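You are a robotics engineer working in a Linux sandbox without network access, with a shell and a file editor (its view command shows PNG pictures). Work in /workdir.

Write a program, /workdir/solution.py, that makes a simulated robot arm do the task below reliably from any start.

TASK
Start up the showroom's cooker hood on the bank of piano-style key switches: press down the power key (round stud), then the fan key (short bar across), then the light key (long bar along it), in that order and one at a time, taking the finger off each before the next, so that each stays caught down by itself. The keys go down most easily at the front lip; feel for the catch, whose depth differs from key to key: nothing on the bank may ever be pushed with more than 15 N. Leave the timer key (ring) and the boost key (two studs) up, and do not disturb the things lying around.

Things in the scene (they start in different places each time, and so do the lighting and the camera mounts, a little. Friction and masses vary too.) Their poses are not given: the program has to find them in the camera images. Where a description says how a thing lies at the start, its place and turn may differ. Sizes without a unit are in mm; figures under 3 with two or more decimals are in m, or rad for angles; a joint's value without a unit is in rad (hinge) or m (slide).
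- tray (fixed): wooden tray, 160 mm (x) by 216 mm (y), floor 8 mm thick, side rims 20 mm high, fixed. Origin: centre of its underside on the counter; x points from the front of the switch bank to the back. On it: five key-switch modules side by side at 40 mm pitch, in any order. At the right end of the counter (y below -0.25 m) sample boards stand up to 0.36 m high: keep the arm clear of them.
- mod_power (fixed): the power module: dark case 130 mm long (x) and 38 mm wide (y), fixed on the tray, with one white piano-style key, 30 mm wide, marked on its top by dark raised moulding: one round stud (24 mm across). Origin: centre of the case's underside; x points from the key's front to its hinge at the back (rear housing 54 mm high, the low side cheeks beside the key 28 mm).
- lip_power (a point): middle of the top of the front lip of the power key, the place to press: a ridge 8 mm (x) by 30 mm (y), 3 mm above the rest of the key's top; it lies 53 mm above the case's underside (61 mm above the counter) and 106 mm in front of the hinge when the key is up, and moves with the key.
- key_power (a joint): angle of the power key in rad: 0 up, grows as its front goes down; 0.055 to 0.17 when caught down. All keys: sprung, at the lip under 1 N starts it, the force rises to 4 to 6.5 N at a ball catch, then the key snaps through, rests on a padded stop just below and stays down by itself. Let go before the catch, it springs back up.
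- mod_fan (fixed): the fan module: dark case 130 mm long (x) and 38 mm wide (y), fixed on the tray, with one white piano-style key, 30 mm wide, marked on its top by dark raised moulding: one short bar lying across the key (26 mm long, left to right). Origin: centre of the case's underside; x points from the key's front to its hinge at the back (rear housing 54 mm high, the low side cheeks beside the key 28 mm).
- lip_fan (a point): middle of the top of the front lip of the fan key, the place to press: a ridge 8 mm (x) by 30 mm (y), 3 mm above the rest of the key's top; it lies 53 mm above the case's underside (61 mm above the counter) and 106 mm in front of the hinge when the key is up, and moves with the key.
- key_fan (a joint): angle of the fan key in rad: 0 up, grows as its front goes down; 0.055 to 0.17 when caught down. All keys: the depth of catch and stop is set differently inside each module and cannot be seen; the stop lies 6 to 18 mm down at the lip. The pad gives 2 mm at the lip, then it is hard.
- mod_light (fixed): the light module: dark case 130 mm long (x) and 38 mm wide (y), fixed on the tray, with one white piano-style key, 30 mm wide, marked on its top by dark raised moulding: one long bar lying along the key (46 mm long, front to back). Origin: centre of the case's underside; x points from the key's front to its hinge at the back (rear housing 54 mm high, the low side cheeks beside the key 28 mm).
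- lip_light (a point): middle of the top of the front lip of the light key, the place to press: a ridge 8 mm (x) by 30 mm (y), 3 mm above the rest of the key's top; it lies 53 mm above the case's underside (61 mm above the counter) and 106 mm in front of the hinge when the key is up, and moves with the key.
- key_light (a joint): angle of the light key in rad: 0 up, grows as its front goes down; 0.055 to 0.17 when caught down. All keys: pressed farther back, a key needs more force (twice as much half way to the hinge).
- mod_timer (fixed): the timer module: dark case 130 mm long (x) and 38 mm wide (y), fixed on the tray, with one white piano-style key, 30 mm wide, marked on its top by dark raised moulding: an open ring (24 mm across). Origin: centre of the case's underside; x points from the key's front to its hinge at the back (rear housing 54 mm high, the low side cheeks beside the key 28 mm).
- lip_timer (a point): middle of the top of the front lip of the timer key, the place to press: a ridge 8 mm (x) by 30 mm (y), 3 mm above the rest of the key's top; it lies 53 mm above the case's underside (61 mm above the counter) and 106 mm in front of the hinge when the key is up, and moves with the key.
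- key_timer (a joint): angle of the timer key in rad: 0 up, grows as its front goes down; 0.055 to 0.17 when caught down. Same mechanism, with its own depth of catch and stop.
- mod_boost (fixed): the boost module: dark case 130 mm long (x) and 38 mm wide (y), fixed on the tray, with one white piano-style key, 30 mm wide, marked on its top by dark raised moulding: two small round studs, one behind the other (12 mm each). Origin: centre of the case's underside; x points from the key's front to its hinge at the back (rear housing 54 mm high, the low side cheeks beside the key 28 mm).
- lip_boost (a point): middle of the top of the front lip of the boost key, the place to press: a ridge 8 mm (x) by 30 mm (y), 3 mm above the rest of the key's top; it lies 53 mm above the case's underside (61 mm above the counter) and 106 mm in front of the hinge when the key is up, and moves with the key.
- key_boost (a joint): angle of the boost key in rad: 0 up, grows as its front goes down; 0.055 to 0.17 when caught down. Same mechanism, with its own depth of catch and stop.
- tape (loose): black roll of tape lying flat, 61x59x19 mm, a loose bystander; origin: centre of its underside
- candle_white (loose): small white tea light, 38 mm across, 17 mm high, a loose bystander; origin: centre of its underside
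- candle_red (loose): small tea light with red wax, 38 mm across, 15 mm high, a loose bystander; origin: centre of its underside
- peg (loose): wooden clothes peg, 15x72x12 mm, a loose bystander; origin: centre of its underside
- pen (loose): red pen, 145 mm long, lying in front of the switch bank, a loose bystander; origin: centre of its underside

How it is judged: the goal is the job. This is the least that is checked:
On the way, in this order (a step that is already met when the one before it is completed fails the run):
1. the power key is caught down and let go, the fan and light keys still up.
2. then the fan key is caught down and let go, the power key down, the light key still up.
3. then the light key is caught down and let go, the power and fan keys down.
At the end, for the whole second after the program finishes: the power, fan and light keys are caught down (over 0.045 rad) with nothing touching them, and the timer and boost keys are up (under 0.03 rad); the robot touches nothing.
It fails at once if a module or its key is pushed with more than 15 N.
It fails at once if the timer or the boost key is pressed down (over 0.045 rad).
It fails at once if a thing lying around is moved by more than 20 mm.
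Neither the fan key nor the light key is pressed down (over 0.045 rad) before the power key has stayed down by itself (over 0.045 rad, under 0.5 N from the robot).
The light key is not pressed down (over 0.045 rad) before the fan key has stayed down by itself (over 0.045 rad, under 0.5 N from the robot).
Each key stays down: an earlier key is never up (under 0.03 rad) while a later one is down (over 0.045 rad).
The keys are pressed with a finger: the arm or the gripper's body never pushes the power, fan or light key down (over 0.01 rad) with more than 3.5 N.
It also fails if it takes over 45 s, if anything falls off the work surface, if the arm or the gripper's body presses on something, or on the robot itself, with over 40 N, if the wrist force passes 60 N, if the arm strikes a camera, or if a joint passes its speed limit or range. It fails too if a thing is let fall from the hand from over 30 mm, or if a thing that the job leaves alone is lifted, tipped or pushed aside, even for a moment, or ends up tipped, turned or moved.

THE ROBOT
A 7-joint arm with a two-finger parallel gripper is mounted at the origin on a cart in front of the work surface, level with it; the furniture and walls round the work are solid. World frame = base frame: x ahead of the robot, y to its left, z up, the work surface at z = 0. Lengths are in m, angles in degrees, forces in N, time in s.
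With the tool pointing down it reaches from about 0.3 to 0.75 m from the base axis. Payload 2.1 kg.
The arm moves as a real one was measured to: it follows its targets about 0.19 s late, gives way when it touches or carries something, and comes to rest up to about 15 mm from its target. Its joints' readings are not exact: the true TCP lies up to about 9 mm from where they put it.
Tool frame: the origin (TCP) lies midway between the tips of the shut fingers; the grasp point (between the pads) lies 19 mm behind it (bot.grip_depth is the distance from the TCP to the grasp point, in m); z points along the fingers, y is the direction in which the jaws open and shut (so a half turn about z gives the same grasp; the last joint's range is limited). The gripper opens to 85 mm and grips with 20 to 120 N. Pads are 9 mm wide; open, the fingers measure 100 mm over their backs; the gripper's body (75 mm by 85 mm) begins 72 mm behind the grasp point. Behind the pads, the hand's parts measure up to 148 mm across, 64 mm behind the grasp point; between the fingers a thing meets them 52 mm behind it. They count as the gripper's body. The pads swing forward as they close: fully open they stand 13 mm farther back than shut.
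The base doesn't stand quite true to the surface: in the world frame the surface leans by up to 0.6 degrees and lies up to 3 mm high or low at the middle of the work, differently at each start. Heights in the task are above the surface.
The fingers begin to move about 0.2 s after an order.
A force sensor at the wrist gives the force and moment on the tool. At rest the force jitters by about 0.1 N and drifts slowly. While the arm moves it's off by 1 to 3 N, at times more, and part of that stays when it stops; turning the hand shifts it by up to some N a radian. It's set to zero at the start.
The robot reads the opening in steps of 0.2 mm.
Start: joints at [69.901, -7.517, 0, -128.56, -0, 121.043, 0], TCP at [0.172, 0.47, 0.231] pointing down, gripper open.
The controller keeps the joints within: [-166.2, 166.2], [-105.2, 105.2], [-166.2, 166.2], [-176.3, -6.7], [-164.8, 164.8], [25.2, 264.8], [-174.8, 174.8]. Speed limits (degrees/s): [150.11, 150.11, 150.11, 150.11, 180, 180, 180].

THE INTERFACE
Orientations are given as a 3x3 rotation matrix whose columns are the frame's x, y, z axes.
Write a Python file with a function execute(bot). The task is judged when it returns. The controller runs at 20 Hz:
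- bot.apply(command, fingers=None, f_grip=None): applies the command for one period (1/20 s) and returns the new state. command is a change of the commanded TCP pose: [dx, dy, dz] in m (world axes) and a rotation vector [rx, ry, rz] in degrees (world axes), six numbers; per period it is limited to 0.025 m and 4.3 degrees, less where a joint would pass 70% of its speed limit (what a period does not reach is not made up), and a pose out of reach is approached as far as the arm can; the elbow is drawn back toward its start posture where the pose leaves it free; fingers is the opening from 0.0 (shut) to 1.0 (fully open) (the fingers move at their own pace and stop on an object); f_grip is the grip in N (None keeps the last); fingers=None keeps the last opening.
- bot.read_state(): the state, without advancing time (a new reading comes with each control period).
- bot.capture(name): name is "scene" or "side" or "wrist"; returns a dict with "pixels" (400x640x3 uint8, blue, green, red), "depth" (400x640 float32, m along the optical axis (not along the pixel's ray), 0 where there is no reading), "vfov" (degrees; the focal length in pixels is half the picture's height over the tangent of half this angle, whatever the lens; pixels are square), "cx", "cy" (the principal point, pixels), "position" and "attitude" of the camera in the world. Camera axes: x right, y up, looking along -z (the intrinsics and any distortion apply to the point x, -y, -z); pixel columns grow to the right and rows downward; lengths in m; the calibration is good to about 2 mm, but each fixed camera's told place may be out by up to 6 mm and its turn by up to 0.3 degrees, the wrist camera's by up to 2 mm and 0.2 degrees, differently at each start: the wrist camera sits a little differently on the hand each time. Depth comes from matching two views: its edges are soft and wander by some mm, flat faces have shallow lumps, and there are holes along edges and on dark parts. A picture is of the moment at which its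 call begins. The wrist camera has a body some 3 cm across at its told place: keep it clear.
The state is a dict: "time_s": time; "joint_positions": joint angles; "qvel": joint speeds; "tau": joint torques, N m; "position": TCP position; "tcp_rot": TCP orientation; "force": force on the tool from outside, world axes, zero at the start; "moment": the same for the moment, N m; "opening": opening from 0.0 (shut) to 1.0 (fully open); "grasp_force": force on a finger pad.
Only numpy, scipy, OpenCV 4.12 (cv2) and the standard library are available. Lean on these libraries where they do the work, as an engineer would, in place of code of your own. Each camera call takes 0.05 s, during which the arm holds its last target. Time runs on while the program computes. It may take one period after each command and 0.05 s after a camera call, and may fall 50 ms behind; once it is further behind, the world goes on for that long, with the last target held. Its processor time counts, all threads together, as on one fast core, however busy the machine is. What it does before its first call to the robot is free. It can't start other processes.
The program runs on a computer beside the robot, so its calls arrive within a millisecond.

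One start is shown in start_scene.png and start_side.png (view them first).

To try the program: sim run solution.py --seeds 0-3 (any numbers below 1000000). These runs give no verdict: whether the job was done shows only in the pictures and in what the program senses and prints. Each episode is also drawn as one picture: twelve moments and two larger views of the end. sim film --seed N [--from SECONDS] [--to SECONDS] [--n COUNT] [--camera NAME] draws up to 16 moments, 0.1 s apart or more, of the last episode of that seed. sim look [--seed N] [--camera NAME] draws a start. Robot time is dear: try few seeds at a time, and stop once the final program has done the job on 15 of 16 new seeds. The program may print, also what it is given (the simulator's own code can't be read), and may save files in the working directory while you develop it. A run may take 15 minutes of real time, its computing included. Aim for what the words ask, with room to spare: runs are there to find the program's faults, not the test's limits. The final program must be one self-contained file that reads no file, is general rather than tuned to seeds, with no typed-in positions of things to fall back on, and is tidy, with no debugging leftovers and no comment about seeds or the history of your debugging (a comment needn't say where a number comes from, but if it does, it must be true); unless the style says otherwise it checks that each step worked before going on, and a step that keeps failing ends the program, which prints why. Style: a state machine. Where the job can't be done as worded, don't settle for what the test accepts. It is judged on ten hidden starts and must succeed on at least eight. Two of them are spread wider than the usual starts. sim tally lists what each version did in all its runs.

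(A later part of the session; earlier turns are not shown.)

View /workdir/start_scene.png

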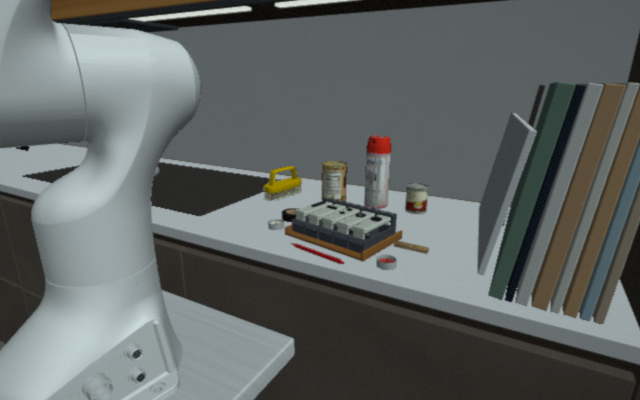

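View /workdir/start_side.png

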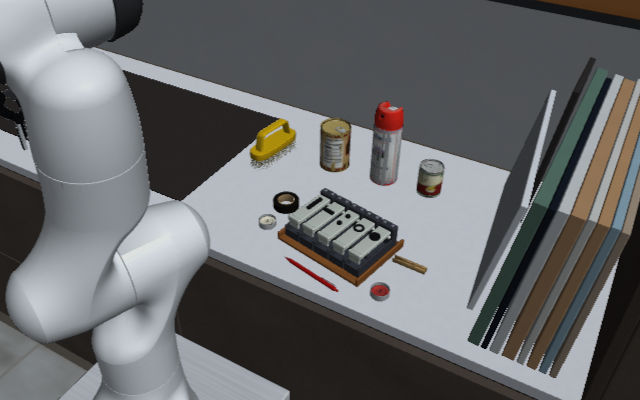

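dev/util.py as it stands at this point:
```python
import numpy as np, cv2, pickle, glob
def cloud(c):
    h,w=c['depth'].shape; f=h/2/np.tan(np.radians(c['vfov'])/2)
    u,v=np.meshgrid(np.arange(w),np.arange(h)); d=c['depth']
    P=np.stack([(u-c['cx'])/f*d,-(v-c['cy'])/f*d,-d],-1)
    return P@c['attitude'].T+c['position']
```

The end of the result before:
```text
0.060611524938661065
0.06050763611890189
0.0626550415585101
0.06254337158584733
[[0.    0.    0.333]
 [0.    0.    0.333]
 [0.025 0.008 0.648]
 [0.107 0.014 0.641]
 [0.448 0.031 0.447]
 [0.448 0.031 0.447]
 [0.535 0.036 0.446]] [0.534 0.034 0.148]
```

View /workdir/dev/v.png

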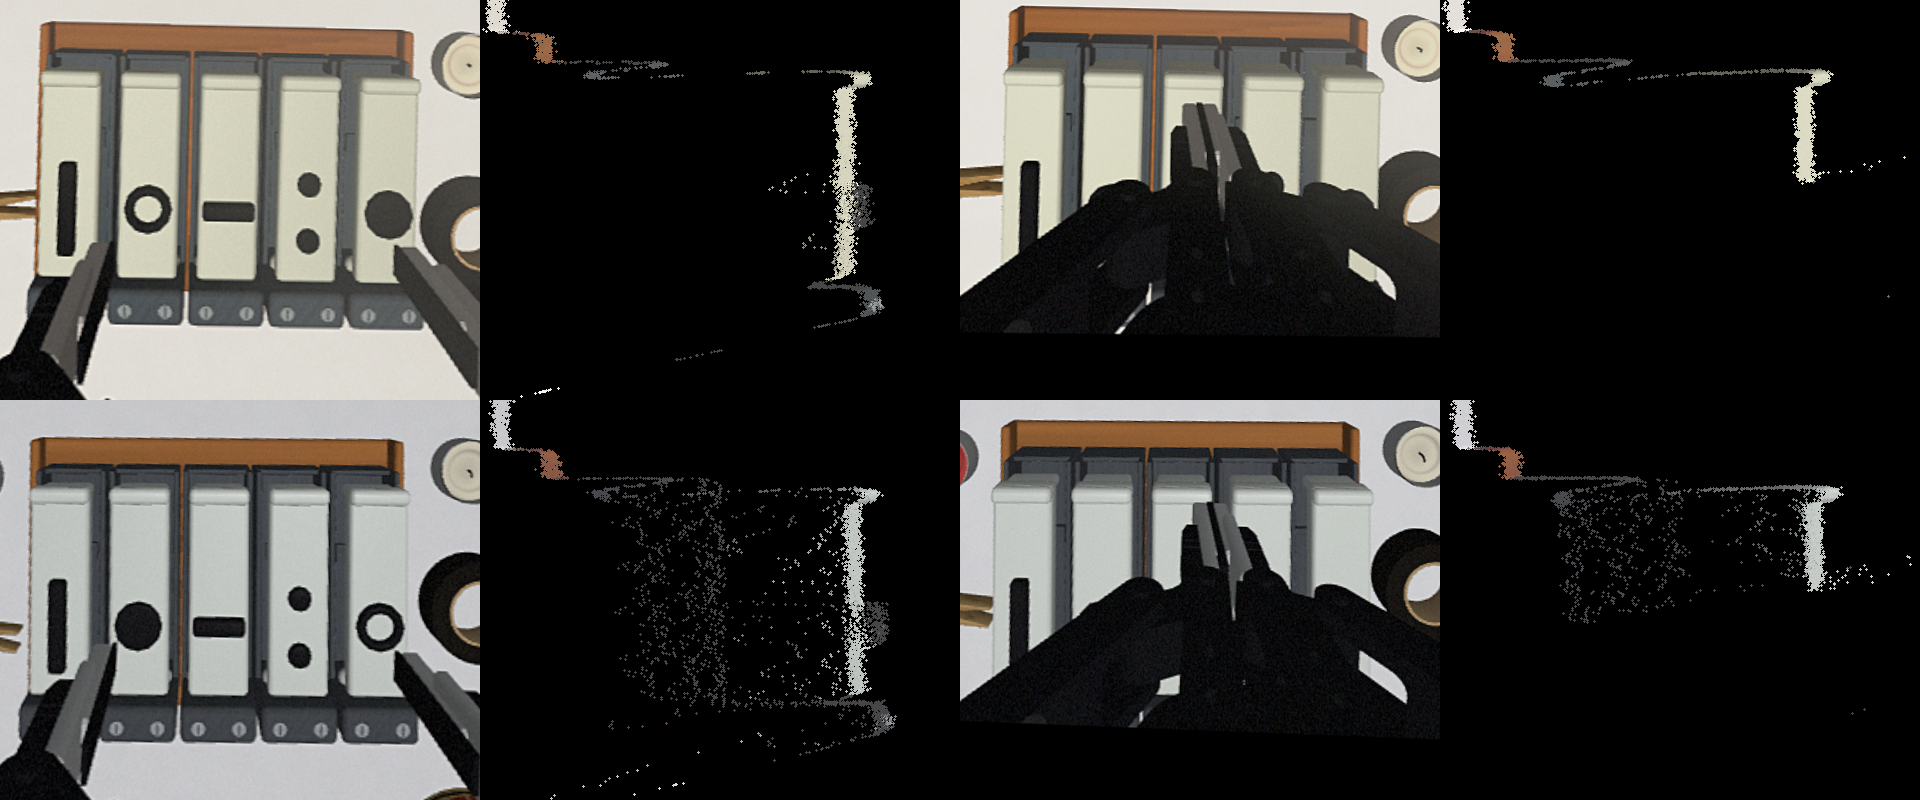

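```bash
cd /workdir; cat > solution.py <<'E'
"""Start the cooker hood: latch the power, fan and light keys, in that order.

The fixed cameras find the switch bank, the wrist camera reads the marks and
measures the lips, and the shut fingertips press each lip until the wrist force
shows the catch. The wrist camera then checks that the key stayed down.

Units are m, rad, N and s. The bank frame has x from lip to hinge and z up.
"""
from collections import Counter
from enum import Enum, auto

import cv2
import numpy as np
from scipy.optimize import linear_sum_assignment
from scipy.spatial.transform import Rotation

SEQUENCE = ("power", "fan", "light")
MARKS = SEQUENCE + ("timer", "boost")

# The bank
SLOTS = 0.040 * np.arange(-2, 3)    # y of the five keys
KEY_WIDTH = 0.030
KEY_LENGTH = 0.102                  # visible white top
LIP_HALF = 0.004                    # front edge of a key to the middle of its lip
LIP_RISE = 0.003
LIP_HEIGHT = 0.061
CASE_LENGTH = 0.130
BANK_WIDTH = 0.198
MAX_TRAVEL = 0.020                  # deepest stop plus its pad
DOWN_DROP = 0.0045                  # a lip this much lower is caught down
UP_DROP = 0.003                     # a lip less than this much lower is up
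COUNTER = np.array([[0.30, -0.32], [0.80, 0.40]])    # xy corners of the area searched

# Motion
PERIOD = 0.05
LAG = 0.25
VIEW_HEIGHT = 0.135
VIEW_TILT = np.radians(12)          # leans the wrist back, away from the wall cabinet
HOVER = 0.024
AIM_BEHIND = 0.0015                 # keeps the fingertips off the lip's rounded front
AIM_TOLERANCE = 0.0012
PRESS_SPEED = 0.008

# Forces
CATCH_MIN = 3.0
SNAP_DROP = 1.5
FORCE_LIMIT = 9.0

MAX_TRIES = 3
LAST_PRESS_START = 37.0             # leaves time to finish within 45 s


class StepFailed(Exception):
    """A step did not work; `resume` is the state from which to try again, if any."""

    def __init__(self, reason, resume=None):
        super().__init__(reason)
        self.resume = resume


# ------------------------------------------------------------------ perception

def turn(yaw):
    return Rotation.from_euler("z", yaw).as_matrix()


class Picture:
    """A capture, with its depth readings as world points and their grey values."""

    def __init__(self, shot):
        self.shot = shot
        self.grey = cv2.cvtColor(shot["pixels"], cv2.COLOR_BGR2GRAY)
        self.focal = self.grey.shape[0] / 2 / np.tan(np.radians(shot["vfov"]) / 2)
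        row, col = np.nonzero(shot["depth"] > 0)
        rays = np.column_stack([(col - shot["cx"]) / self.focal,
                                (shot["cy"] - row) / self.focal, -np.ones(len(row))])
        self.points = (rays * shot["depth"][row, col, None]) @ shot["attitude"].T + shot["position"]
        self.shades = self.grey[row, col]

    def sample(self, points):
        """Grey values at which a grid of world points is seen."""
        x, y, z = np.moveaxis((points - self.shot["position"]) @ self.shot["attitude"], -1, 0)
        col = self.shot["cx"] - self.focal * x / z
        row = self.shot["cy"] + self.focal * y / z
        return cv2.remap(self.grey, col.astype(np.float32), row.astype(np.float32), cv2.INTER_LINEAR)


def within(points, low, high):
    return np.all((points >= low) & (points <= high), axis=1)


def match_outline(xy, corners, cell, inside, yaws):
    """Centre, yaw and score (at most 1) of the outline that best fits the points seen from above."""
    shape = np.ceil((corners[1] - corners[0]) / cell).astype(int) + 1
    grid = np.zeros(shape, np.float32)
    grid[tuple(np.rint((xy[within(xy, *corners)] - corners[0]) / cell).astype(int).T)] = 1
    grid = cv2.morphologyEx(grid, cv2.MORPH_CLOSE, np.ones((2, 2)), anchor=(0, 0)) if False else grid
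    reach = int(0.15 / cell)
    u, v = cell * np.mgrid[-reach:reach + 1, -reach:reach + 1]
    fits = []
    for yaw in yaws:
        x, y = np.cos(yaw) * u + np.sin(yaw) * v, np.cos(yaw) * v - np.sin(yaw) * u
        filled = inside(x, y)
        around = (abs(x) < CASE_LENGTH / 2 + 0.02) & (abs(y) < BANK_WIDTH / 2 + 0.02) & ~filled
        kernel = (filled / filled.sum() - around / around.sum()).astype(np.float32)
        scores = cv2.filter2D(grid, -1, kernel, borderType=cv2.BORDER_CONSTANT)
        _, score, _, (j, i) = cv2.minMaxLoc(scores)
        fits.append((corners[0] + cell * np.array([i, j]), yaw, score))
    return max(fits, key=lambda fit: fit[2])


def bank_outline(x, y):
    return (abs(x) < CASE_LENGTH / 2) & (abs(y) < BANK_WIDTH / 2)


def keys_outline(x, y):
    return (abs(x) < KEY_LENGTH / 2) & (abs(y[..., None] - SLOTS).min(-1) < KEY_WIDTH / 2)


def find_bank(pictures):
    """Rough centre and yaw of the bank, from the fixed cameras."""
    tops = []
    for picture in pictures:
        points = picture.points[within(picture.points[:, :2], *COUNTER)]
        level = points[abs(points[:, 2]) < 0.025, 2]
        if len(level):
            tops.append(points[abs(points[:, 2] - np.median(level) - LIP_HEIGHT + 0.006) < 0.016, :2])
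    if not tops:
        raise StepFailed("the counter is not in sight")
    centre, yaw, score = match_outline(np.vstack(tops), COUNTER, 0.005, bank_outline,
                                       np.radians(np.arange(-80, 81, 4)))
    if score < 0.4:
        raise StepFailed(f"no switch bank found (best fit {score:.2f})")
    return centre, yaw


def lip_points(picture, lip, yaw):
    """White points of one key's front end relative to `lip`, and the height of their top."""
    near = within(picture.points, lip - 0.04, lip + 0.04)
    points, shades = (picture.points[near] - lip) @ turn(yaw), picture.shades[near]
    end = within(points, [-0.016, -0.021, -MAX_TRAVEL - 0.004], [0.010, 0.021, 0.007])
    if end.sum() < 100:
        raise StepFailed("a key's lip is not in sight")
    points = points[end & (shades > 0.5 * np.percentile(shades[end], 90))]
    middle = points[abs(points[:, 1]) < 0.010]
    if len(middle) < 40:
        raise StepFailed("a key's lip is not in sight")
    return points, np.percentile(middle[:, 2], 85)


def measure_lip(picture, lip, yaw):
    """World position of the raised lip that lies near the estimate `lip`."""
    points, top = lip_points(picture, lip, yaw)
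    points = points[points[:, 2] > top - 0.005]
    front = np.percentile(points[abs(points[:, 1]) < 0.010, 0], 3)
    right, left = np.percentile(points[points[:, 0] < front + 2 * LIP_HALF, 1], [2, 98])
    if abs(left - right - KEY_WIDTH) > 0.006:
        raise StepFailed(f"a lip looks {1000 * (left - right):.0f} mm wide")
    return lip + turn(yaw) @ [front + LIP_HALF, (left + right) / 2, top]


def find_lips(picture, centre, yaw):
    """The five lips (right to left) and the bank's yaw, from the wrist camera's overview."""
    corners = np.array([centre - 0.16, centre + 0.16])
    raised = within(picture.points, [*corners[0], LIP_HEIGHT - 0.02], [*corners[1], LIP_HEIGHT + 0.015])
    if raised.sum() < 2000:
        raise StepFailed("the keys are not in sight")
    points, shades = picture.points[raised], picture.shades[raised]
    points = points[shades > 0.5 * np.percentile(shades, 80)]
    top = np.median(points[:, 2])
    centre, yaw, score = match_outline(points[abs(points[:, 2] - top) < 0.006, :2], corners, 0.002,
                                       keys_outline, yaw + np.radians(np.arange(-12, 13, 2)))
    if score < 0.5:
        raise StepFailed(f"the five keys are not clear (best fit {score:.2f})")
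    lips = np.array([measure_lip(picture, [*centre, top + LIP_RISE]
                                 + turn(yaw) @ [LIP_HALF - KEY_LENGTH / 2, y, 0], yaw) for y in SLOTS])
    along, middle = np.polyfit(SLOTS, lips, 1)
    row = middle + np.outer(SLOTS, along)
    if abs(row - lips).max() > 0.003 or abs(np.linalg.norm(along) - 1) > 0.04:
        raise StepFailed("the lips do not form an even row")
    return row, np.arctan2(-along[0], along[1])


def mark_shapes(x, y):
    """The five mouldings, in the order of MARKS, on a grid in mm about their centre."""
    radius = np.hypot(x, y)
    return [radius < 12,
            (abs(x) < 4.5) & (abs(y) < 13),
            (abs(x) < 23) & (abs(y) < 4.5),
            (radius < 12) & (radius > 7),
            np.hypot(abs(x) - 14, y) < 6]


def read_marks(picture, lips, yaw):
    """The slot of each key, by name."""
    x, y = np.mgrid[30:93:0.5, -13:13.1:0.5]
    patch = np.stack([x, y, np.full_like(x, -1.5)], -1) / 1000 @ turn(yaw).T
    overlap = np.zeros((len(MARKS), len(lips)))
    for slot, lip in enumerate(lips):
        grey = picture.sample(lip + patch)
        dark = grey < cv2.threshold(grey, 0, 255, cv2.THRESH_OTSU)[0] + 0.5
        shapes = mark_shapes(x - x[dark].mean(), y - y[dark].mean())
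        overlap[:, slot] = [(dark & shape).sum() / (dark | shape).sum() for shape in shapes]
    marks, slots = linear_sum_assignment(overlap, maximize=True)
    worst = overlap[marks, slots].min()
    if worst < 0.5 or np.any(overlap.argmax(axis=1) != slots):
        raise StepFailed(f"the marks are not clear (worst overlap {worst:.2f})")
    return dict(zip(MARKS, slots.tolist()))


# ---------------------------------------------------------------------- motion

def hand_attitude(yaw, tilt=0.0):
    """Fingers down with the jaws across the keys; `tilt` swings the tips toward the hinges."""
    return Rotation.from_euler("ZYX", [yaw, -tilt, np.pi])


class Arm:
    """Keeps track of the commanded pose, which the real one follows late and loosely."""

    def __init__(self, bot):
        self.bot = bot
        self.state = bot.read_state()
        self.target = self.position.copy()
        self.attitude = Rotation.from_matrix(self.state["tcp_rot"])

    @property
    def position(self):
        return self.state["position"]

    def step(self, shift=(0, 0, 0), spin=(0, 0, 0), fingers=None):
        self.state = self.bot.apply(np.r_[shift, np.degrees(spin)], fingers=fingers)
        self.target = self.target + shift
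        self.attitude = Rotation.from_rotvec(spin) * self.attitude

    def hold(self, seconds):
        """Stand still; returns the mean force."""
        forces = []
        for _ in range(round(seconds / PERIOD)):
            self.step()
            forces.append(self.state["force"])
        return np.mean(forces, axis=0)

    def glide(self, shift, attitude=None, fingers=None, speed=0.22):
        """Shift the target along a straight line, easing in and out."""
        shift = np.asarray(shift, float)
        spin = np.zeros(3) if attitude is None else (attitude * self.attitude.inv()).as_rotvec()
        seconds = 0.3 + max(np.linalg.norm(shift) / speed, np.linalg.norm(spin) / 0.9)
        t = np.linspace(0, 1, round(seconds / PERIOD) + 1)
        for share in np.diff(t * t * (3 - 2 * t)):
            self.step(share * shift, share * spin, fingers)

    def move_to(self, point, attitude=None, fingers=None):
        self.glide(point - self.target, attitude, fingers)
        self.hold(LAG)

    def steer(self, point):
        """Sideways target shift, for one period, that works the TCP toward `point`."""
        return np.r_[np.clip(0.12 * (point - self.position)[:2], -0.001, 0.001), 0]

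    def centre_over(self, point):
        """Work off the sideways error that joint friction leaves; returns what remains of it."""
        for _ in range(round(1.5 / PERIOD)):
            error = np.linalg.norm((point - self.position)[:2])
            if error < AIM_TOLERANCE:
                break
            self.step(self.steer(point))
        return error

    def look(self, camera):
        return Picture(self.bot.capture(camera))


# --------------------------------------------------------------- state machine

class State(Enum):
    LOCATE = auto()
    SURVEY = auto()
    ALIGN = auto()
    PRESS = auto()
    CHECK = auto()
    WITHDRAW = auto()
    DONE = auto()


class HoodStarter:
    """Each state's method does one step, checks it and returns the next state."""

    def __init__(self, bot):
        self.arm = Arm(bot)
        self.centre = self.yaw = self.lips = self.slots = self.aim = None
        self.latched = []
        self.failures = Counter()

    @property
    def key(self):
        return SEQUENCE[len(self.latched)]

    def run(self):
        steps = {State.LOCATE: self.locate, State.SURVEY: self.survey, State.ALIGN: self.align,
                 State.PRESS: self.press, State.CHECK: self.check, State.WITHDRAW: self.withdraw}
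        state = State.LOCATE
        while state is not State.DONE:
            try:
                state = steps[state]()
            except StepFailed as failure:
                self.report(f"{state.name} failed: {failure}")
                attempt = (state, len(self.latched))
                self.failures[attempt] += 1
                if self.failures[attempt] >= MAX_TRIES or self.arm.state["time_s"] > LAST_PRESS_START:
                    self.report(f"giving up in {state.name}: {failure}")
                    return
                state = failure.resume or state

    def report(self, text):
        print(f"[{self.arm.state['time_s']:4.1f} s] {text}")

    def locate(self):
        self.centre, self.yaw = find_bank([self.arm.look("side"), self.arm.look("scene")])
        return State.SURVEY

    def survey(self):
        """Look down on the bank between the open fingers; a retry looks from further back."""
        forward = 0.015 * self.failures[State.SURVEY, 0] - 0.01
        view = np.r_[self.centre, VIEW_HEIGHT] + turn(self.yaw) @ [forward, 0, 0]
        self.arm.move_to(view, hand_attitude(self.yaw, VIEW_TILT), fingers=1.0)
        self.arm.hold(0.4)
        picture = self.arm.look("wrist")
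        lips, yaw = find_lips(picture, self.centre, self.yaw)
        self.slots = read_marks(picture, lips, yaw)
        self.lips, self.yaw = lips, yaw
        self.report(f"bank at {lips[2].round(3)}, turned {np.degrees(yaw):.0f} deg; "
                    f"right to left: {', '.join(sorted(self.slots, key=self.slots.get))}")
        return State.ALIGN

    def align(self):
        """Hover over the key, measure its lip from close by and centre the fingertips on it."""
        lip = self.lips[self.slots[self.key]]
        behind = turn(self.yaw) @ [AIM_BEHIND, 0, 0]
        self.arm.move_to(lip + behind + [0, 0, HOVER], hand_attitude(self.yaw), fingers=0.0)
        self.arm.hold(0.2)
        if self.arm.state["opening"] > 0.03:
            raise StepFailed("the fingers are not shut")
        seen = measure_lip(self.arm.look("wrist"), lip, self.yaw)
        if np.linalg.norm(seen - lip) > 0.008:
            raise StepFailed(f"the {self.key} lip is not where it was seen before")
        self.lips = self.lips + (seen - lip)
        self.aim = seen + behind
        error = self.arm.centre_over(self.aim)
        if error > 2 * AIM_TOLERANCE:
            raise StepFailed(f"the fingertips stay {1000 * error:.1f} mm off the lip")
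        return State.PRESS

    def press(self):
        """Push the lip down until the catch gives or the force limit is met, then let go."""
        arm = self.arm
        zero = arm.hold(0.2)
        peak, outcome = 0.0, None
        while outcome is None:
            gap = arm.position[2] - self.aim[2]
            force = arm.state["force"] - zero
            peak = max(peak, force[2])
            if peak > CATCH_MIN and force[2] < peak - SNAP_DROP:
                outcome = "felt the catch"
            elif np.linalg.norm(force) > FORCE_LIMIT:
                outcome = "met the force limit"
            elif gap < -MAX_TRAVEL - 0.005 or arm.target[2] < self.aim[2] - 0.06:
                outcome = "ran out of travel"
            else:
                speed = np.clip(2.5 * (gap - 0.003), PRESS_SPEED, 0.03)
                arm.step(arm.steer(self.aim) * (peak < 1.5) - [0, 0, speed * PERIOD])
        self.report(f"{self.key}: {outcome}, peak {peak:.1f} N, {-1000 * gap:.1f} mm down")
        arm.step([0, 0, 0.004])
        arm.glide([0, 0, self.aim[2] + HOVER + 0.006 - arm.target[2]])
        arm.hold(LAG + 0.2)
        return State.CHECK

    def drops(self, names):
        """How far the lips of these keys lie below their raised height."""
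        picture = self.arm.look("wrist")
        return {name: -lip_points(picture, self.lips[self.slots[name]], self.yaw)[1] for name in names}

    def check(self):
        """With the finger off it, the key must be seen to stay down."""
        drop = self.drops([self.key])[self.key]
        if drop < DOWN_DROP:
            raise StepFailed(f"the {self.key} key sprang back", resume=State.ALIGN)
        self.report(f"{self.key}: stays {1000 * drop:.1f} mm down by itself")
        self.latched.append(self.key)
        return State.ALIGN if len(self.latched) < len(SEQUENCE) else State.WITHDRAW

    def withdraw(self):
        """Rise clear of the bank and look over all five keys."""
        self.arm.move_to(self.lips[2] + [0, 0, 2.2 * HOVER])
        self.arm.hold(0.2)
        drops = self.drops(MARKS)
        summary = ", ".join(f"{name} {1000 * drop:.1f}" for name, drop in drops.items())
        if any(drop < DOWN_DROP if name in SEQUENCE else drop > UP_DROP for name, drop in drops.items()):
            raise StepFailed(f"the keys are not as they should be (mm down: {summary})")
        self.report(f"done (mm down: {summary})")
        return State.DONE


def execute(bot):
    HoodStarter(bot).run()
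E
sed -i '/if False else grid/d' solution.py
cat > dev/mk.sh <<'E'
#!/bin/bash
# builds dev/logged.py = solution + recorder; $1 = optional overrides
cd /workdir; cp solution.py dev/logged.py; cat >> dev/logged.py <<F

$1
import pickle,time
class Rec:
    def __init__(s,b): s.b=b;s.log=[];s.caps=[];s.cp=b.read_state()['position'].copy()
    def read_state(s): return s.b.read_state()
    def apply(s,c,**k):
        r=s.b.apply(c,**k);s.cp=s.cp+c[:3];s.log.append(dict(r,cp=s.cp,aim=s.h.aim,yaw=s.h.yaw));return r
    def capture(s,n):
        st=s.b.read_state();c=s.b.capture(n);s.caps.append(dict(c,name=n,s=st,lips=s.h.lips,yaw=s.h.yaw,centre=s.h.centre));return c
def execute(bot):
    r=Rec(bot);r.h=HoodStarter(r)
    try: r.h.run()
    finally: pickle.dump(dict(log=r.log,caps=r.caps),open('/workdir/dev/r_%d.pkl'%(1e4*r.h.centre[0]+1e7*(r.h.centre[1]+1)),'wb'))
F
E
chmod +x dev/mk.sh
cd dev; cat > t1.py <<'E'
import sys,time;sys.path.insert(0,'..')
from util import *
import solution as S
np.set_printoptions(precision=4,suppress=True,linewidth=200)
for f in sorted(glob.glob('p1_*')):
    d=pickle.load(open(f,'rb'));t=time.process_time()
    c,y=S.find_bank([S.Picture(d['side']),S.Picture(d['scene'])]);print(c,np.degrees(y),time.process_time()-t)
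    p=S.Picture(d['w1']);l,y=S.find_lips(p,c,y);print(l,np.degrees(y),S.read_marks(p,l,y),time.process_time()-t)
    for n in('w1','w2','w3'):
        p=S.Picture(d[n]);print(n,[((S.measure_lip(p,a,y)-a)@S.turn(y)*1000).round(1) for a in l])
E
python3 t1.py
```

```text
[ 0.51  -0.135] -16.0 0.3521608890000001
Traceback (most recent call last):
  File "/workdir/dev/t1.py", line 8, in <module>
    p=S.Picture(d['w1']);l,y=S.find_lips(p,c,y);print(l,np.degrees(y),S.read_marks(p,l,y),time.process_time()-t)
                                                                      ~~~~~~~~~~~~^^^^^^^
  File "/workdir/dev/../solution.py", line 206, in read_marks
    raise StepFailed(f"the marks are not clear (worst overlap {worst:.2f})")
solution.StepFailed: the marks are not clear (worst overlap 0.50)
```

```bash
cd /workdir/dev; cat > t2.py <<'E'
import sys,time;sys.path.insert(0,'..')
from util import *
import solution as S
np.set_printoptions(precision=4,suppress=True,linewidth=200)
rows=[]
for f in sorted(glob.glob('p1_*')):
    d=pickle.load(open(f,'rb'));t=time.process_time()
    c,y=S.find_bank([S.Picture(d['side']),S.Picture(d['scene'])]);print(c,np.degrees(y),time.process_time()-t)
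    p=S.Picture(d['w1']);l,yaw=S.find_lips(p,c,y);print(l,np.degrees(yaw))
    x, y = np.mgrid[-10:110:0.25, -20:20.1:0.25]
    patch = np.stack([x, y, np.full_like(x, -1.5)], -1) / 1000 @ S.turn(yaw).T
    for a in l:
        g=cv2.cvtColor(p.sample(a+patch),cv2.COLOR_GRAY2BGR);g[40,:]=(0,0,255);g[:,[28,80,132]]=(0,0,255);rows.append(g)
    for n in('w1','w2','w3'):
        p=S.Picture(d[n]);print(n,[((S.measure_lip(p,a,yaw)-a)@S.turn(yaw)*1000).round(1) for a in l])
cv2.imwrite('v.png',np.hstack(rows))
E
python3 t2.py
```

View /workdir/dev/v.png

```text
[ 0.51  -0.135] -16.0 0.3634465080000001
[[ 0.441  -0.209   0.0642]
 [ 0.449  -0.1703  0.0639]
 [ 0.4569 -0.1316  0.0636]
 [ 0.4649 -0.0929  0.0633]
 [ 0.4729 -0.0542  0.063 ]] -11.658061606221032
w1 [array([ 0.1,  0.2, -0.1]), array([-0.2, -0.3, -0.1]), array([-0. ,  0. , -0.1]), array([0.1, 0.1, 0.1]), array([ 0. ,  0. , -0.1])]
w2 [array([-0.4,  1.4, -0.1]), array([-0.4,  1.2, -0. ]), array([-0.5,  1.4, -0. ]), array([-0.6,  0.8,  0. ]), array([-0.6,  1.2,  0. ])]
w3 [array([-1. ,  1.2, -0.1]), array([-1. ,  1.4, -0.2]), array([-1. ,  1.3,  0.1]), array([-0.9,  1. , -0.2]), array([-0.8,  1.4,  0.1])]
[0.55 0.02] -24.000000000000004 0.34951565900000015
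[[ 0.4748 -0.0349  0.0648]
 [ 0.4904  0.0014  0.0649]
 [ 0.5061  0.0377  0.0651]
 [ 0.5217  0.0739  0.0652]
 [ 0.5374  0.1102  0.0653]] -23.326744004029326
w1 [array([-0. ,  0.2,  0. ]), array([-0. , -0.3,  0.1]), array([ 0. ,  0.1, -0. ]), array([-0.2, -0.1,  0.1]), array([0.1, 0. , 0.1])]
w2 [array([-0.6,  0.9,  0.1]), array([-0.5,  0.9,  0.1]), array([-0.5,  1.1,  0.3]), array([-0.4,  1.2,  0.3]), array([-0.5,  1.4,  0.2])]
w3 [array([-0.6,  1.3,  0.4]), array([-1.2,  1.1,  0.3]), array([-0.9,  1.1,  0.4]), array([-0.9,  1.2,  0.2]), array([-0.8,  1.5,  0.2])]
```

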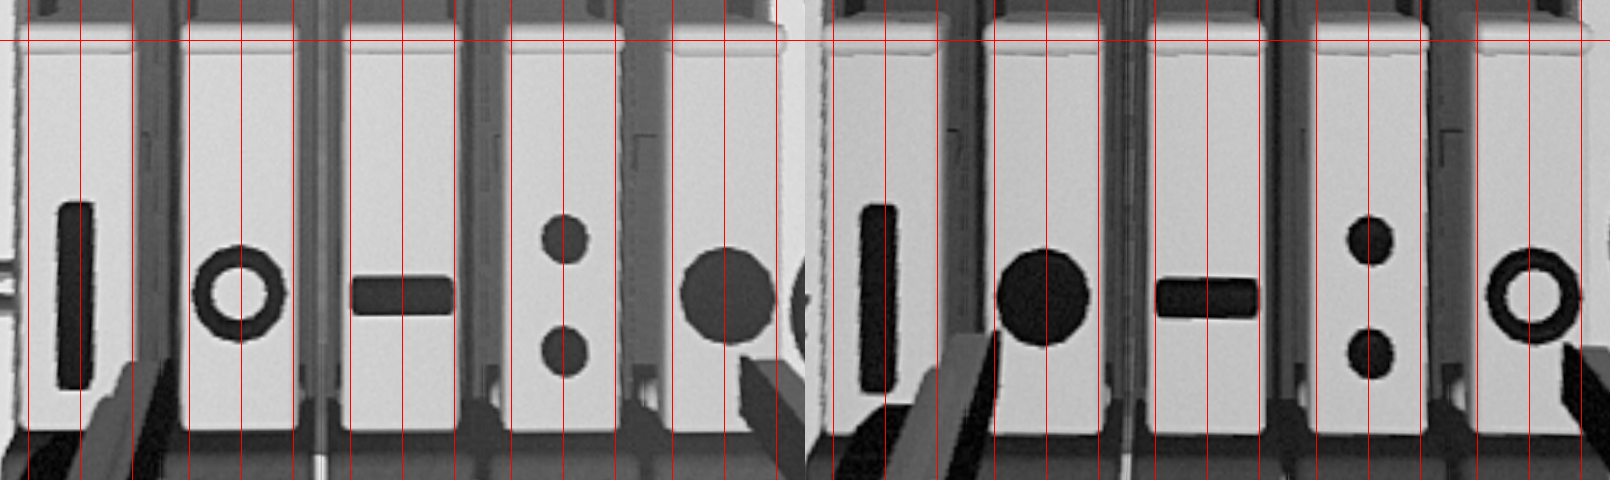

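```bash
cd /workdir; python3 - <<'E'
s=open('solution.py').read()
a=s.index('def mark_shapes');b=s.index('# ---------------------------------------------------------------------- motion')
s=s[:a]+'''def mark_templates():
    """The five mouldings in the order of MARKS, dark on white, at 0.5 mm a pixel."""
    x, y = np.mgrid[-25:25.1:0.5, -13:13.1:0.5]
    radius = np.hypot(x, y)
    shapes = [radius < 12,
              (abs(x) < 5) & (abs(y) < 13),
              (abs(x) < 23) & (abs(y) < 4.5),
              (radius < 12) & (radius > 7),
              np.hypot(abs(x) - 14, y) < 6]
    return [np.where(shape, 0, 255).astype(np.uint8) for shape in shapes]


def read_marks(picture, lips, yaw):
    """The slot of each key, by name."""
    x, y = np.mgrid[32:94:0.5, -15:15.1:0.5]
    patch = np.stack([x, y, np.zeros_like(x)], -1) / 1000 @ turn(yaw).T
    tops = [picture.sample(lip + patch) for lip in lips]
    likeness = np.array([[cv2.matchTemplate(top, template, cv2.TM_CCOEFF_NORMED).max() for top in tops]
                         for template in mark_templates()])
    marks, slots = linear_sum_assignment(likeness, maximize=True)
    worst = likeness[marks, slots].min()
    if worst < 0.6 or np.any(likeness.argmax(axis=0)[slots] != marks):
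        raise StepFailed(f"the marks are not clear (worst likeness {worst:.2f})")
    return dict(zip(MARKS, slots.tolist()))


'''+s[b:]
open('solution.py','w').write(s)
E
cd dev; python3 t1.py | grep -v '^w'; ./mk.sh "SNAP_DROP=99"; cd ..; sim run dev/logged.py --seeds 0
cat > dev/lg.py <<'E'
from util import *
import sys,os
np.set_printoptions(precision=1,suppress=True,linewidth=200,floatmode='fixed')
d=pickle.load(open(sorted(glob.glob('r_*'),key=os.path.getmtime)[int(sys.argv[3]) if len(sys.argv)>3 else -1],'rb'))
for l in d['log']:
    if l['aim'] is None or not float(sys.argv[1])<l['time_s']<float(sys.argv[2]):continue
    a=l['yaw'];R=np.array([[np.cos(a),-np.sin(a),0],[np.sin(a),np.cos(a),0],[0,0,1]])
    print('%.2f'%l['time_s'],(l['cp']-l['aim'])@R*1000,(l['position']-l['aim'])@R*1000,l['force']@R)
E
cd dev; python3 lg.py 0 13
```

```text
[ 0.51  -0.135] -16.0 0.3274857349999999
[[ 0.441  -0.209   0.0642]
 [ 0.449  -0.1703  0.0639]
 [ 0.4569 -0.1316  0.0636]
 [ 0.4649 -0.0929  0.0633]
 [ 0.4729 -0.0542  0.063 ]] -11.658061606221032 {'power': 4, 'fan': 2, 'light': 0, 'timer': 1, 'boost': 3} 0.773682898
[0.55 0.02] -24.000000000000004 0.3200393429999999
[[ 0.4748 -0.0349  0.0648]
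 [ 0.4904  0.0014  0.0649]
 [ 0.5061  0.0377  0.0651]
 [ 0.5217  0.0739  0.0652]
 [ 0.5374  0.1102  0.0653]] -23.326744004029326 {'power': 1, 'fan': 2, 'light': 0, 'timer': 4, 'boost': 3} 0.7489632529999999
seed 0: ran (30.12 s, 0.07 s of it while the program computed)
  peaks (forces smoothed over 0.04 s; joint_speed as a share of its limit): {'wrist_N': 9.66, 'joint_speed': 0.19}
  printed:
    [ 3.7 s] bank at [0.505 0.039 0.066], turned -23 deg; right to left: light, power, fan, boost, timer
    [10.4 s] power: met the force limit, peak 8.2 N, 12.4 mm down
    [11.5 s] power: stays 10.0 mm down by itself
    [19.0 s] fan: met the force limit, peak 8.1 N, 20.3 mm down
    [20.0 s] fan: stays 18.8 mm down by itself
    [26.6 s] light: met the force limit, peak 8.1 N, 16.7 mm down
    [27.6 s] light: stays 14.9 mm down by itself
    [28.8 s] done (mm down: power 9.6, fan 18.0, light 14.6, timer -0.6, boost -0.7)
seed 0 drawn, picture: /workdir/pics/film_4_0.png
1 run
4.97 [ 0.1  0.4 24.6] [ 2.6 -1.1 22.0] [ 8.8 -5.7  0.2]
5.02 [-0.2  0.5 24.6] [ 2.6 -1.0 21.9] [ 8.7 -6.0  0.1]
5.07 [-0.5  0.6 24.6] [ 2.6 -1.0 21.9] [ 8.7 -6.0 -0.1]
5.12 [-0.8  0.7 24.6] [ 2.6 -1.0 21.9] [ 8.6 -6.0  0.1]
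5.17 [-1.1  0.9 24.6] [ 2.5 -0.9 21.9] [ 8.7 -6.5 -0.1]
5.22 [-1.4  1.0 24.6] [ 2.4 -0.8 21.9] [ 8.9 -6.1  0.2]
5.27 [-1.7  1.1 24.6] [ 2.3 -0.6 21.8] [ 9.1 -6.1  0.1]
5.32 [-2.0  1.1 24.6] [ 2.2 -0.4 21.8] [ 8.8 -6.0 -0.1]
5.37 [-2.3  1.2 24.6] [ 2.0 -0.1 21.8] [ 8.9 -5.8  0.2]
5.42 [-2.5  1.2 24.6] [ 1.9  0.1 21.8] [ 8.6 -5.7 -0.2]
5.47 [-2.7  1.2 24.6] [ 1.8  0.3 21.8] [ 8.6 -5.9  0.1]
5.52 [-2.9  1.1 24.6] [ 1.7  0.5 21.7] [ 8.6 -6.2  0.3]
5.57 [-3.1  1.1 24.6] [ 1.6  0.6 21.7] [ 8.7 -6.1  0.2]
5.62 [-3.3  1.0 24.6] [ 1.5  0.7 21.7] [ 8.6 -5.8  0.3]
5.67 [-3.5  0.9 24.6] [ 1.4  0.8 21.7] [ 8.8 -5.8  0.3]
5.72 [-3.7  0.8 24.6] [ 1.4  0.9 21.7] [ 8.7 -5.8 -0.0]
5.77 [-3.9  0.7 24.6] [ 1.3  0.9 21.6] [ 8.9 -5.9 -0.1]
5.82 [-4.0  0.6 24.6] [ 1.3  0.9 21.6] [ 8.9 -5.7  0.1]
5.87 [-4.2  0.5 24.6] [ 1.3  0.9 21.6] [ 8.8 -5.9  0.2]
5.92 [-4.3  0.4 24.6] [ 1.3  0.9 21.6] [ 8.9 -5.8  0.1]
5.97 [-4.5  0.3 24.6] [ 1.2  0.9 21.6] [ 8.9 -6.0  0.3]
6.02 [-4.6  0.2 24.6] [ 1.2  0.8 21.5] [ 8.7 -5.7  0.1]
6.07 [-4.8  0.1 24.6] [ 1.1  0.8 21.5] [ 8.7 -5.8  0.3]
6.12 [-4.9 -0.0 24.6] [ 1.0  0.7 21.4] [ 8.7 -5.8  0.0]
6.17 [-5.0 -0.1 24.6] [ 0.9  0.7 21.3] [ 8.5 -6.0  0.3]
6.22 [-5.0 -0.1 24.6] [ 0.8  0.6 21.2] [ 8.7 -6.2  0.1]
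6.27 [-5.0 -0.1 24.6] [ 0.6  0.5 21.0] [ 8.8 -6.2  0.0]
6.32 [-5.0 -0.1 24.6] [ 0.5  0.5 21.0] [ 8.8 -6.0 -0.0]
6.37 [-5.0 -0.1 24.6] [ 0.4  0.5 20.9] [ 8.7 -6.0  0.0]
6.42 [-5.1 -0.1 23.1] [ 0.4  0.5 20.9] [ 8.7 -5.8 -0.1]
6.47 [-5.1 -0.2 21.6] [ 0.3  0.5 20.8] [ 8.7 -5.9  0.2]
6.52 [-5.2 -0.3 20.1] [ 0.2  0.4 20.7] [ 8.7 -6.1  0.0]
6.57 [-5.2 -0.3 18.6] [-0.2  0.3 20.4] [ 8.7 -6.4 -0.1]
6.62 [-5.2 -0.3 17.1] [-0.7  0.0 20.0] [ 8.7 -5.6  0.2]
6.67 [-5.1 -0.3 15.6] [-1.5 -0.3 19.5] [ 9.3 -5.8  0.0]
6.72 [-4.9 -0.3 14.1] [-2.3 -0.6 18.8] [ 9.1 -6.1  0.4]
6.77 [-4.6 -0.2 12.6] [-3.1 -1.0 18.1] [ 8.7 -6.0 -0.0]
6.82 [-4.2 -0.1 11.1] [-3.9 -1.4 17.2] [ 8.9 -5.9 -0.1]
6.87 [-3.8  0.0  9.6] [-4.5 -1.7 16.2] [ 8.7 -5.8  0.6]
6.92 [-3.2  0.3  8.1] [-5.0 -2.0 15.1] [ 8.2 -6.0  0.5]
6.97 [-2.6  0.5  6.6] [-5.4 -2.2 13.9] [ 8.6 -6.0  0.2]
7.02 [-2.0  0.8  5.2] [-5.5 -2.3 12.5] [ 8.6 -6.0  0.2]
7.07 [-1.3  1.0  4.1] [-5.5 -2.4 11.1] [ 8.6 -6.0  0.3]
7.12 [-0.7  1.3  3.0] [-5.4 -2.4  9.5] [ 8.4 -5.7  0.4]
7.17 [-0.0  1.6  2.2] [-5.3 -2.4  7.9] [ 8.6 -5.3  0.8]
7.22 [0.6 1.9 1.6] [-5.2 -2.4  6.4] [ 8.4 -5.6 -0.1]
7.27 [1.3 2.2 1.2] [-5.1 -2.4  4.9] [ 8.2 -5.7 -0.3]
7.32 [1.9 2.5 0.8] [-5.0 -2.4  3.6] [ 8.9 -5.7 -0.1]
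7.37 [2.5 2.8 0.4] [-5.0 -2.4  2.5] [ 8.8 -5.7 -0.2]
7.42 [ 3.1  3.1 -0.0] [-4.9 -2.4  1.6] [ 8.3 -5.9 -0.2]
7.47 [ 3.7  3.3 -0.4] [-4.7 -2.3  0.9] [ 8.5 -5.9 -0.1]
7.52 [ 4.2  3.6 -0.8] [-4.4 -2.1  0.5] [ 8.8 -5.9 -0.1]
7.57 [ 4.7  3.9 -1.2] [-3.9 -1.9  0.2] [ 8.7 -5.7 -0.0]
7.62 [ 5.2  4.1 -1.6] [-3.5 -1.7 -0.0] [ 8.1 -6.1  0.6]
7.67 [ 5.6  4.3 -2.0] [-3.1 -1.5 -0.2] [ 7.9 -6.1  0.3]
7.72 [ 6.0  4.5 -2.4] [-2.7 -1.3 -0.4] [ 8.2 -5.8  0.6]
7.77 [ 6.3  4.6 -2.8] [-2.4 -1.1 -0.6] [ 8.0 -6.0  0.7]
7.82 [ 6.6  4.8 -3.2] [-2.0 -0.9 -0.8] [ 8.0 -5.7  0.6]
7.87 [ 6.9  4.9 -3.6] [-1.7 -0.8 -1.1] [ 8.1 -6.1  0.9]
7.92 [ 7.1  5.0 -4.0] [-1.5 -0.6 -1.4] [ 7.7 -5.5  1.0]
7.97 [ 7.3  5.1 -4.4] [-1.2 -0.5 -1.7] [ 8.0 -6.1  0.8]
8.02 [ 7.4  5.1 -4.8] [-1.0 -0.4 -2.1] [ 8.0 -6.4  0.8]
8.07 [ 7.5  5.2 -5.2] [-0.8 -0.2 -2.5] [ 7.8 -5.9  0.8]
8.12 [ 7.6  5.2 -5.6] [-0.6 -0.1 -2.9] [ 7.8 -6.0  0.9]
8.17 [ 7.7  5.2 -6.0] [-0.5 -0.1 -3.4] [ 7.7 -6.2  0.9]
8.22 [ 7.7  5.2 -6.4] [-0.4  0.0 -3.8] [ 7.3 -6.1  1.6]
8.27 [ 7.7  5.2 -6.8] [-0.5  0.1 -4.1] [ 7.2 -6.2  2.5]
8.32 [ 7.7  5.2 -7.2] [-0.4  0.1 -4.2] [ 6.8 -6.6  3.0]
8.37 [ 7.7  5.2 -7.6] [-0.4  0.1 -4.2] [ 6.8 -6.7  2.9]
8.42 [ 7.7  5.2 -8.0] [-0.4  0.1 -4.2] [ 6.8 -6.6  3.0]
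8.47 [ 7.7  5.2 -8.4] [-0.5  0.1 -4.2] [ 6.6 -6.8  3.2]
8.52 [ 7.7  5.2 -8.8] [-0.5  0.1 -4.2] [ 6.6 -6.7  3.0]
8.57 [ 7.7  5.2 -9.2] [-0.5  0.1 -4.3] [ 7.0 -6.5  3.3]
8.62 [ 7.7  5.2 -9.6] [-0.5  0.1 -4.3] [ 6.9 -7.0  3.4]
8.67 [  7.7   5.2 -10.0] [-0.5  0.1 -4.4] [ 6.8 -6.9  3.5]
8.72 [  7.7   5.2 -10.4] [-0.5  0.1 -4.5] [ 6.7 -6.8  4.3]
8.77 [  7.7   5.2 -10.8] [-0.5  0.1 -4.5] [ 6.6 -6.8  4.5]
8.82 [  7.7   5.2 -11.2] [-0.5  0.1 -4.5] [ 6.3 -6.8  4.4]
8.87 [  7.7   5.2 -11.6] [-0.5  0.1 -4.5] [ 6.3 -6.9  4.7]
8.92 [  7.7   5.2 -12.0] [-0.6  0.1 -4.7] [ 6.2 -7.0  4.9]
8.97 [  7.7   5.2 -12.4] [-0.6  0.1 -4.9] [ 6.3 -7.3  4.6]
9.02 [  7.7   5.2 -12.8] [-0.7  0.1 -5.3] [ 6.4 -6.8  4.1]
9.07 [  7.7   5.2 -13.2] [-0.8  0.1 -5.8] [ 6.3 -7.1  3.3]
9.12 [  7.7   5.2 -13.6] [-1.0  0.1 -6.6] [ 6.4 -7.1  2.9]
9.17 [  7.7   5.2 -14.0] [-1.1  0.1 -7.5] [ 7.4 -6.5  1.4]
9.22 [  7.7   5.2 -14.4] [-0.8  0.3 -8.6] [ 8.3 -6.6  0.1]
9.27 [  7.7   5.2 -14.8] [-0.1  0.6 -9.9] [ 7.8 -5.8  2.2]
9.32 [  7.7   5.2 -15.2] [ -0.3   0.6 -11.0] [ 6.8 -6.5  4.2]
9.37 [  7.7   5.2 -15.6] [ -0.4   0.7 -11.3] [ 6.9 -6.8  4.8]
9.42 [  7.7   5.2 -16.0] [ -0.3   0.7 -11.3] [ 5.8 -6.7  5.0]
9.47 [  7.7   5.2 -16.4] [ -0.3   0.7 -11.3] [ 6.0 -7.1  5.2]
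9.52 [  7.7   5.2 -16.8] [ -0.3   0.7 -11.3] [ 5.8 -7.0  5.1]
9.57 [  7.7   5.2 -17.2] [ -0.3   0.7 -11.3] [ 5.9 -6.9  5.2]
9.62 [  7.7   5.2 -17.6] [ -0.3   0.7 -11.3] [ 6.0 -6.9  5.1]
9.67 [  7.7   5.2 -18.0] [ -0.3   0.7 -11.3] [ 5.7 -7.2  5.0]
9.72 [  7.7   5.2 -18.4] [ -0.3   0.7 -11.3] [ 5.8 -7.0  5.1]
9.77 [  7.7   5.2 -18.8] [ -0.3   0.7 -11.3] [ 5.8 -7.0  5.3]
9.82 [  7.7   5.2 -19.2] [ -0.4   0.7 -11.4] [ 6.2 -6.8  5.1]
9.87 [  7.7   5.2 -19.6] [ -0.4   0.7 -11.4] [ 6.1 -7.0  5.3]
9.92 [  7.7   5.2 -20.0] [ -0.4   0.7 -11.5] [ 6.0 -6.9  5.6]
9.97 [  7.7   5.2 -20.4] [ -0.4   0.7 -11.6] [ 5.7 -7.1  5.6]
10.02 [  7.7   5.2 -20.8] [ -0.4   0.7 -11.7] [ 5.6 -7.1  6.2]
10.07 [  7.7   5.2 -21.2] [ -0.4   0.7 -11.8] [ 5.8 -7.1  6.5]
10.12 [  7.7   5.2 -21.6] [ -0.4   0.7 -11.9] [ 6.0 -7.1  6.6]
10.17 [  7.7   5.2 -22.0] [ -0.4   0.7 -11.9] [ 5.3 -7.1  7.0]
10.22 [  7.7   5.2 -22.4] [ -0.5   0.7 -12.0] [ 5.4 -7.3  7.1]
10.27 [  7.7   5.2 -22.8] [ -0.5   0.7 -12.1] [ 5.3 -7.1  7.2]
10.32 [  7.7   5.2 -23.2] [ -0.5   0.7 -12.2] [ 5.4 -7.5  7.5]
10.37 [  7.7   5.2 -23.6] [ -0.5   0.7 -12.3] [ 5.2 -7.5  7.8]
10.42 [  7.7   5.2 -24.0] [ -0.5   0.7 -12.4] [ 5.1 -7.4  8.3]
10.47 [  7.7   5.2 -20.0] [ -0.5   0.7 -12.4] [ 5.2 -7.1  8.4]
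10.52 [  7.7   5.2 -18.8] [ -0.5   0.7 -12.5] [ 5.1 -7.3  8.2]
10.57 [  7.7   5.2 -15.7] [ -0.5   0.7 -12.5] [ 5.0 -7.6  8.2]
10.62 [  7.7   5.2 -10.9] [ -0.5   0.7 -12.4] [ 4.7 -7.6  8.4]
10.67 [ 7.7  5.2 -5.0] [ -0.4   0.8 -12.4] [ 4.2 -7.8  8.2]
10.72 [7.7 5.2 1.6] [ -0.2   0.9 -12.0] [ 3.3 -8.4  7.4]
10.77 [7.7 5.2 8.4] [ -0.1   0.9 -11.2] [ 4.2 -8.2  4.5]
10.82 [ 7.7  5.2 15.0] [ 0.7  1.1 -9.8] [ 7.7 -7.3 -0.1]
10.87 [ 7.7  5.2 20.9] [ 2.9  2.0 -7.3] [ 8.2 -6.8 -0.7]
10.92 [ 7.7  5.2 25.6] [ 5.1  3.0 -3.9] [ 9.7 -6.1 -0.7]
10.97 [ 7.7  5.2 28.8] [7.0 3.8 0.4] [ 9.0 -5.5 -0.7]
11.02 [ 7.7  5.2 30.0] [8.6 4.5 5.4] [ 9.5 -6.0  0.2]
11.07 [ 7.7  5.2 30.0] [ 9.8  5.1 10.6] [ 9.6 -5.5 -0.3]
11.12 [ 7.7  5.2 30.0] [10.7  5.6 15.5] [ 8.7 -6.7  0.3]
11.17 [ 7.7  5.2 30.0] [11.2  5.8 19.5] [ 7.8 -5.7  0.4]
11.22 [ 7.7  5.2 30.0] [11.3  6.0 22.4] [ 7.9 -5.6 -0.3]
11.27 [ 7.7  5.2 30.0] [11.2  6.0 24.2] [ 8.5 -6.0  0.9]
11.32 [ 7.7  5.2 30.0] [11.2  6.0 25.2] [ 8.4 -6.3  0.4]
11.37 [ 7.7  5.2 30.0] [11.1  6.0 25.4] [ 8.5 -6.0  0.3]
11.42 [ 7.7  5.2 30.0] [10.9  6.0 25.4] [ 8.7 -6.3 -0.2]
11.47 [ 7.7  5.2 30.0] [10.8  5.9 25.3] [ 8.5 -5.9 -0.4]
11.57 [ 7.5  6.4 29.8] [10.7  5.9 25.3] [ 8.7 -5.8  0.1]
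11.62 [ 6.8  9.6 29.2] [10.7  5.9 25.3] [ 8.6 -6.0 -0.1]
11.67 [ 5.7 14.1 28.4] [10.6  6.0 25.3] [ 8.8 -6.5  0.2]
11.72 [ 4.5 19.6 27.5] [10.3  6.7 25.3] [ 8.9 -6.7  0.2]
11.77 [ 3.2 25.3 26.5] [ 9.7  8.1 25.3] [ 9.1 -7.0  0.2]
11.82 [ 2.0 30.7 25.6] [ 8.7 10.3 25.3] [ 8.8 -7.1  0.2]
11.87 [ 1.0 35.3 24.8] [ 7.3 13.5 25.3] [ 8.3 -7.1  0.4]
11.92 [ 0.3 38.5 24.2] [ 5.4 17.4 25.2] [ 9.9 -6.1  0.8]
11.97 [ 0.0 39.7 24.0] [ 3.2 21.8 24.9] [ 9.1 -6.1 -0.3]
12.02 [ 0.0 39.7 24.0] [ 1.1 26.3 24.5] [ 8.8 -6.1 -0.6]
12.07 [ 0.0 39.7 24.0] [-0.8 30.4 24.1] [ 8.8 -5.2 -0.2]
12.12 [ 0.0 39.7 24.0] [-2.3 33.6 23.7] [ 8.7 -5.1  0.2]
12.17 [ 0.0 39.7 24.0] [-3.1 35.6 23.3] [ 8.5 -5.2 -0.4]
12.22 [ 0.0 39.7 24.0] [-3.5 36.5 23.0] [ 8.4 -5.3  0.1]
12.27 [ 0.0 39.7 24.0] [-3.4 36.6 22.8] [ 8.7 -6.0 -0.0]
12.32 [ 0.0 39.7 24.0] [-3.3 36.7 22.7] [ 8.6 -5.4 -0.1]
12.37 [ 0.0 39.7 24.0] [-3.2 36.7 22.6] [ 8.9 -5.8 -0.1]
12.42 [ 0.0 39.7 24.0] [-3.2 36.8 22.6] [ 8.4 -5.6 -0.1]
12.52 [-0.2 -0.2 23.6] [-3.8 -3.5 22.3] [ 8.8 -5.7 -0.1]
12.57 [ 0.2  0.2 23.6] [-3.8 -3.5 22.3] [ 8.5 -5.4 -0.1]
12.62 [ 0.7  0.6 23.6] [-3.6 -3.5 22.4] [ 8.6 -5.6  0.2]
12.67 [ 1.1  1.0 23.6] [-3.4 -3.3 22.4] [ 8.4 -6.1  0.1]
12.72 [ 1.5  1.4 23.6] [-3.1 -3.1 22.5] [ 8.4 -5.8 -0.1]
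12.77 [ 1.9  1.8 23.6] [-2.6 -2.9 22.6] [ 8.5 -5.9  0.2]
12.82 [ 2.2  2.1 23.6] [-2.1 -2.7 22.7] [ 8.6 -5.9 -0.1]
12.87 [ 2.5  2.5 23.6] [-1.6 -2.4 22.7] [ 8.6 -5.8  0.2]
12.92 [ 2.6  2.7 23.6] [-1.1 -2.1 22.7] [ 8.7 -5.9 -0.0]
12.97 [ 2.8  3.0 23.6] [-0.6 -1.8 22.7] [ 9.0 -5.9  0.5]
```

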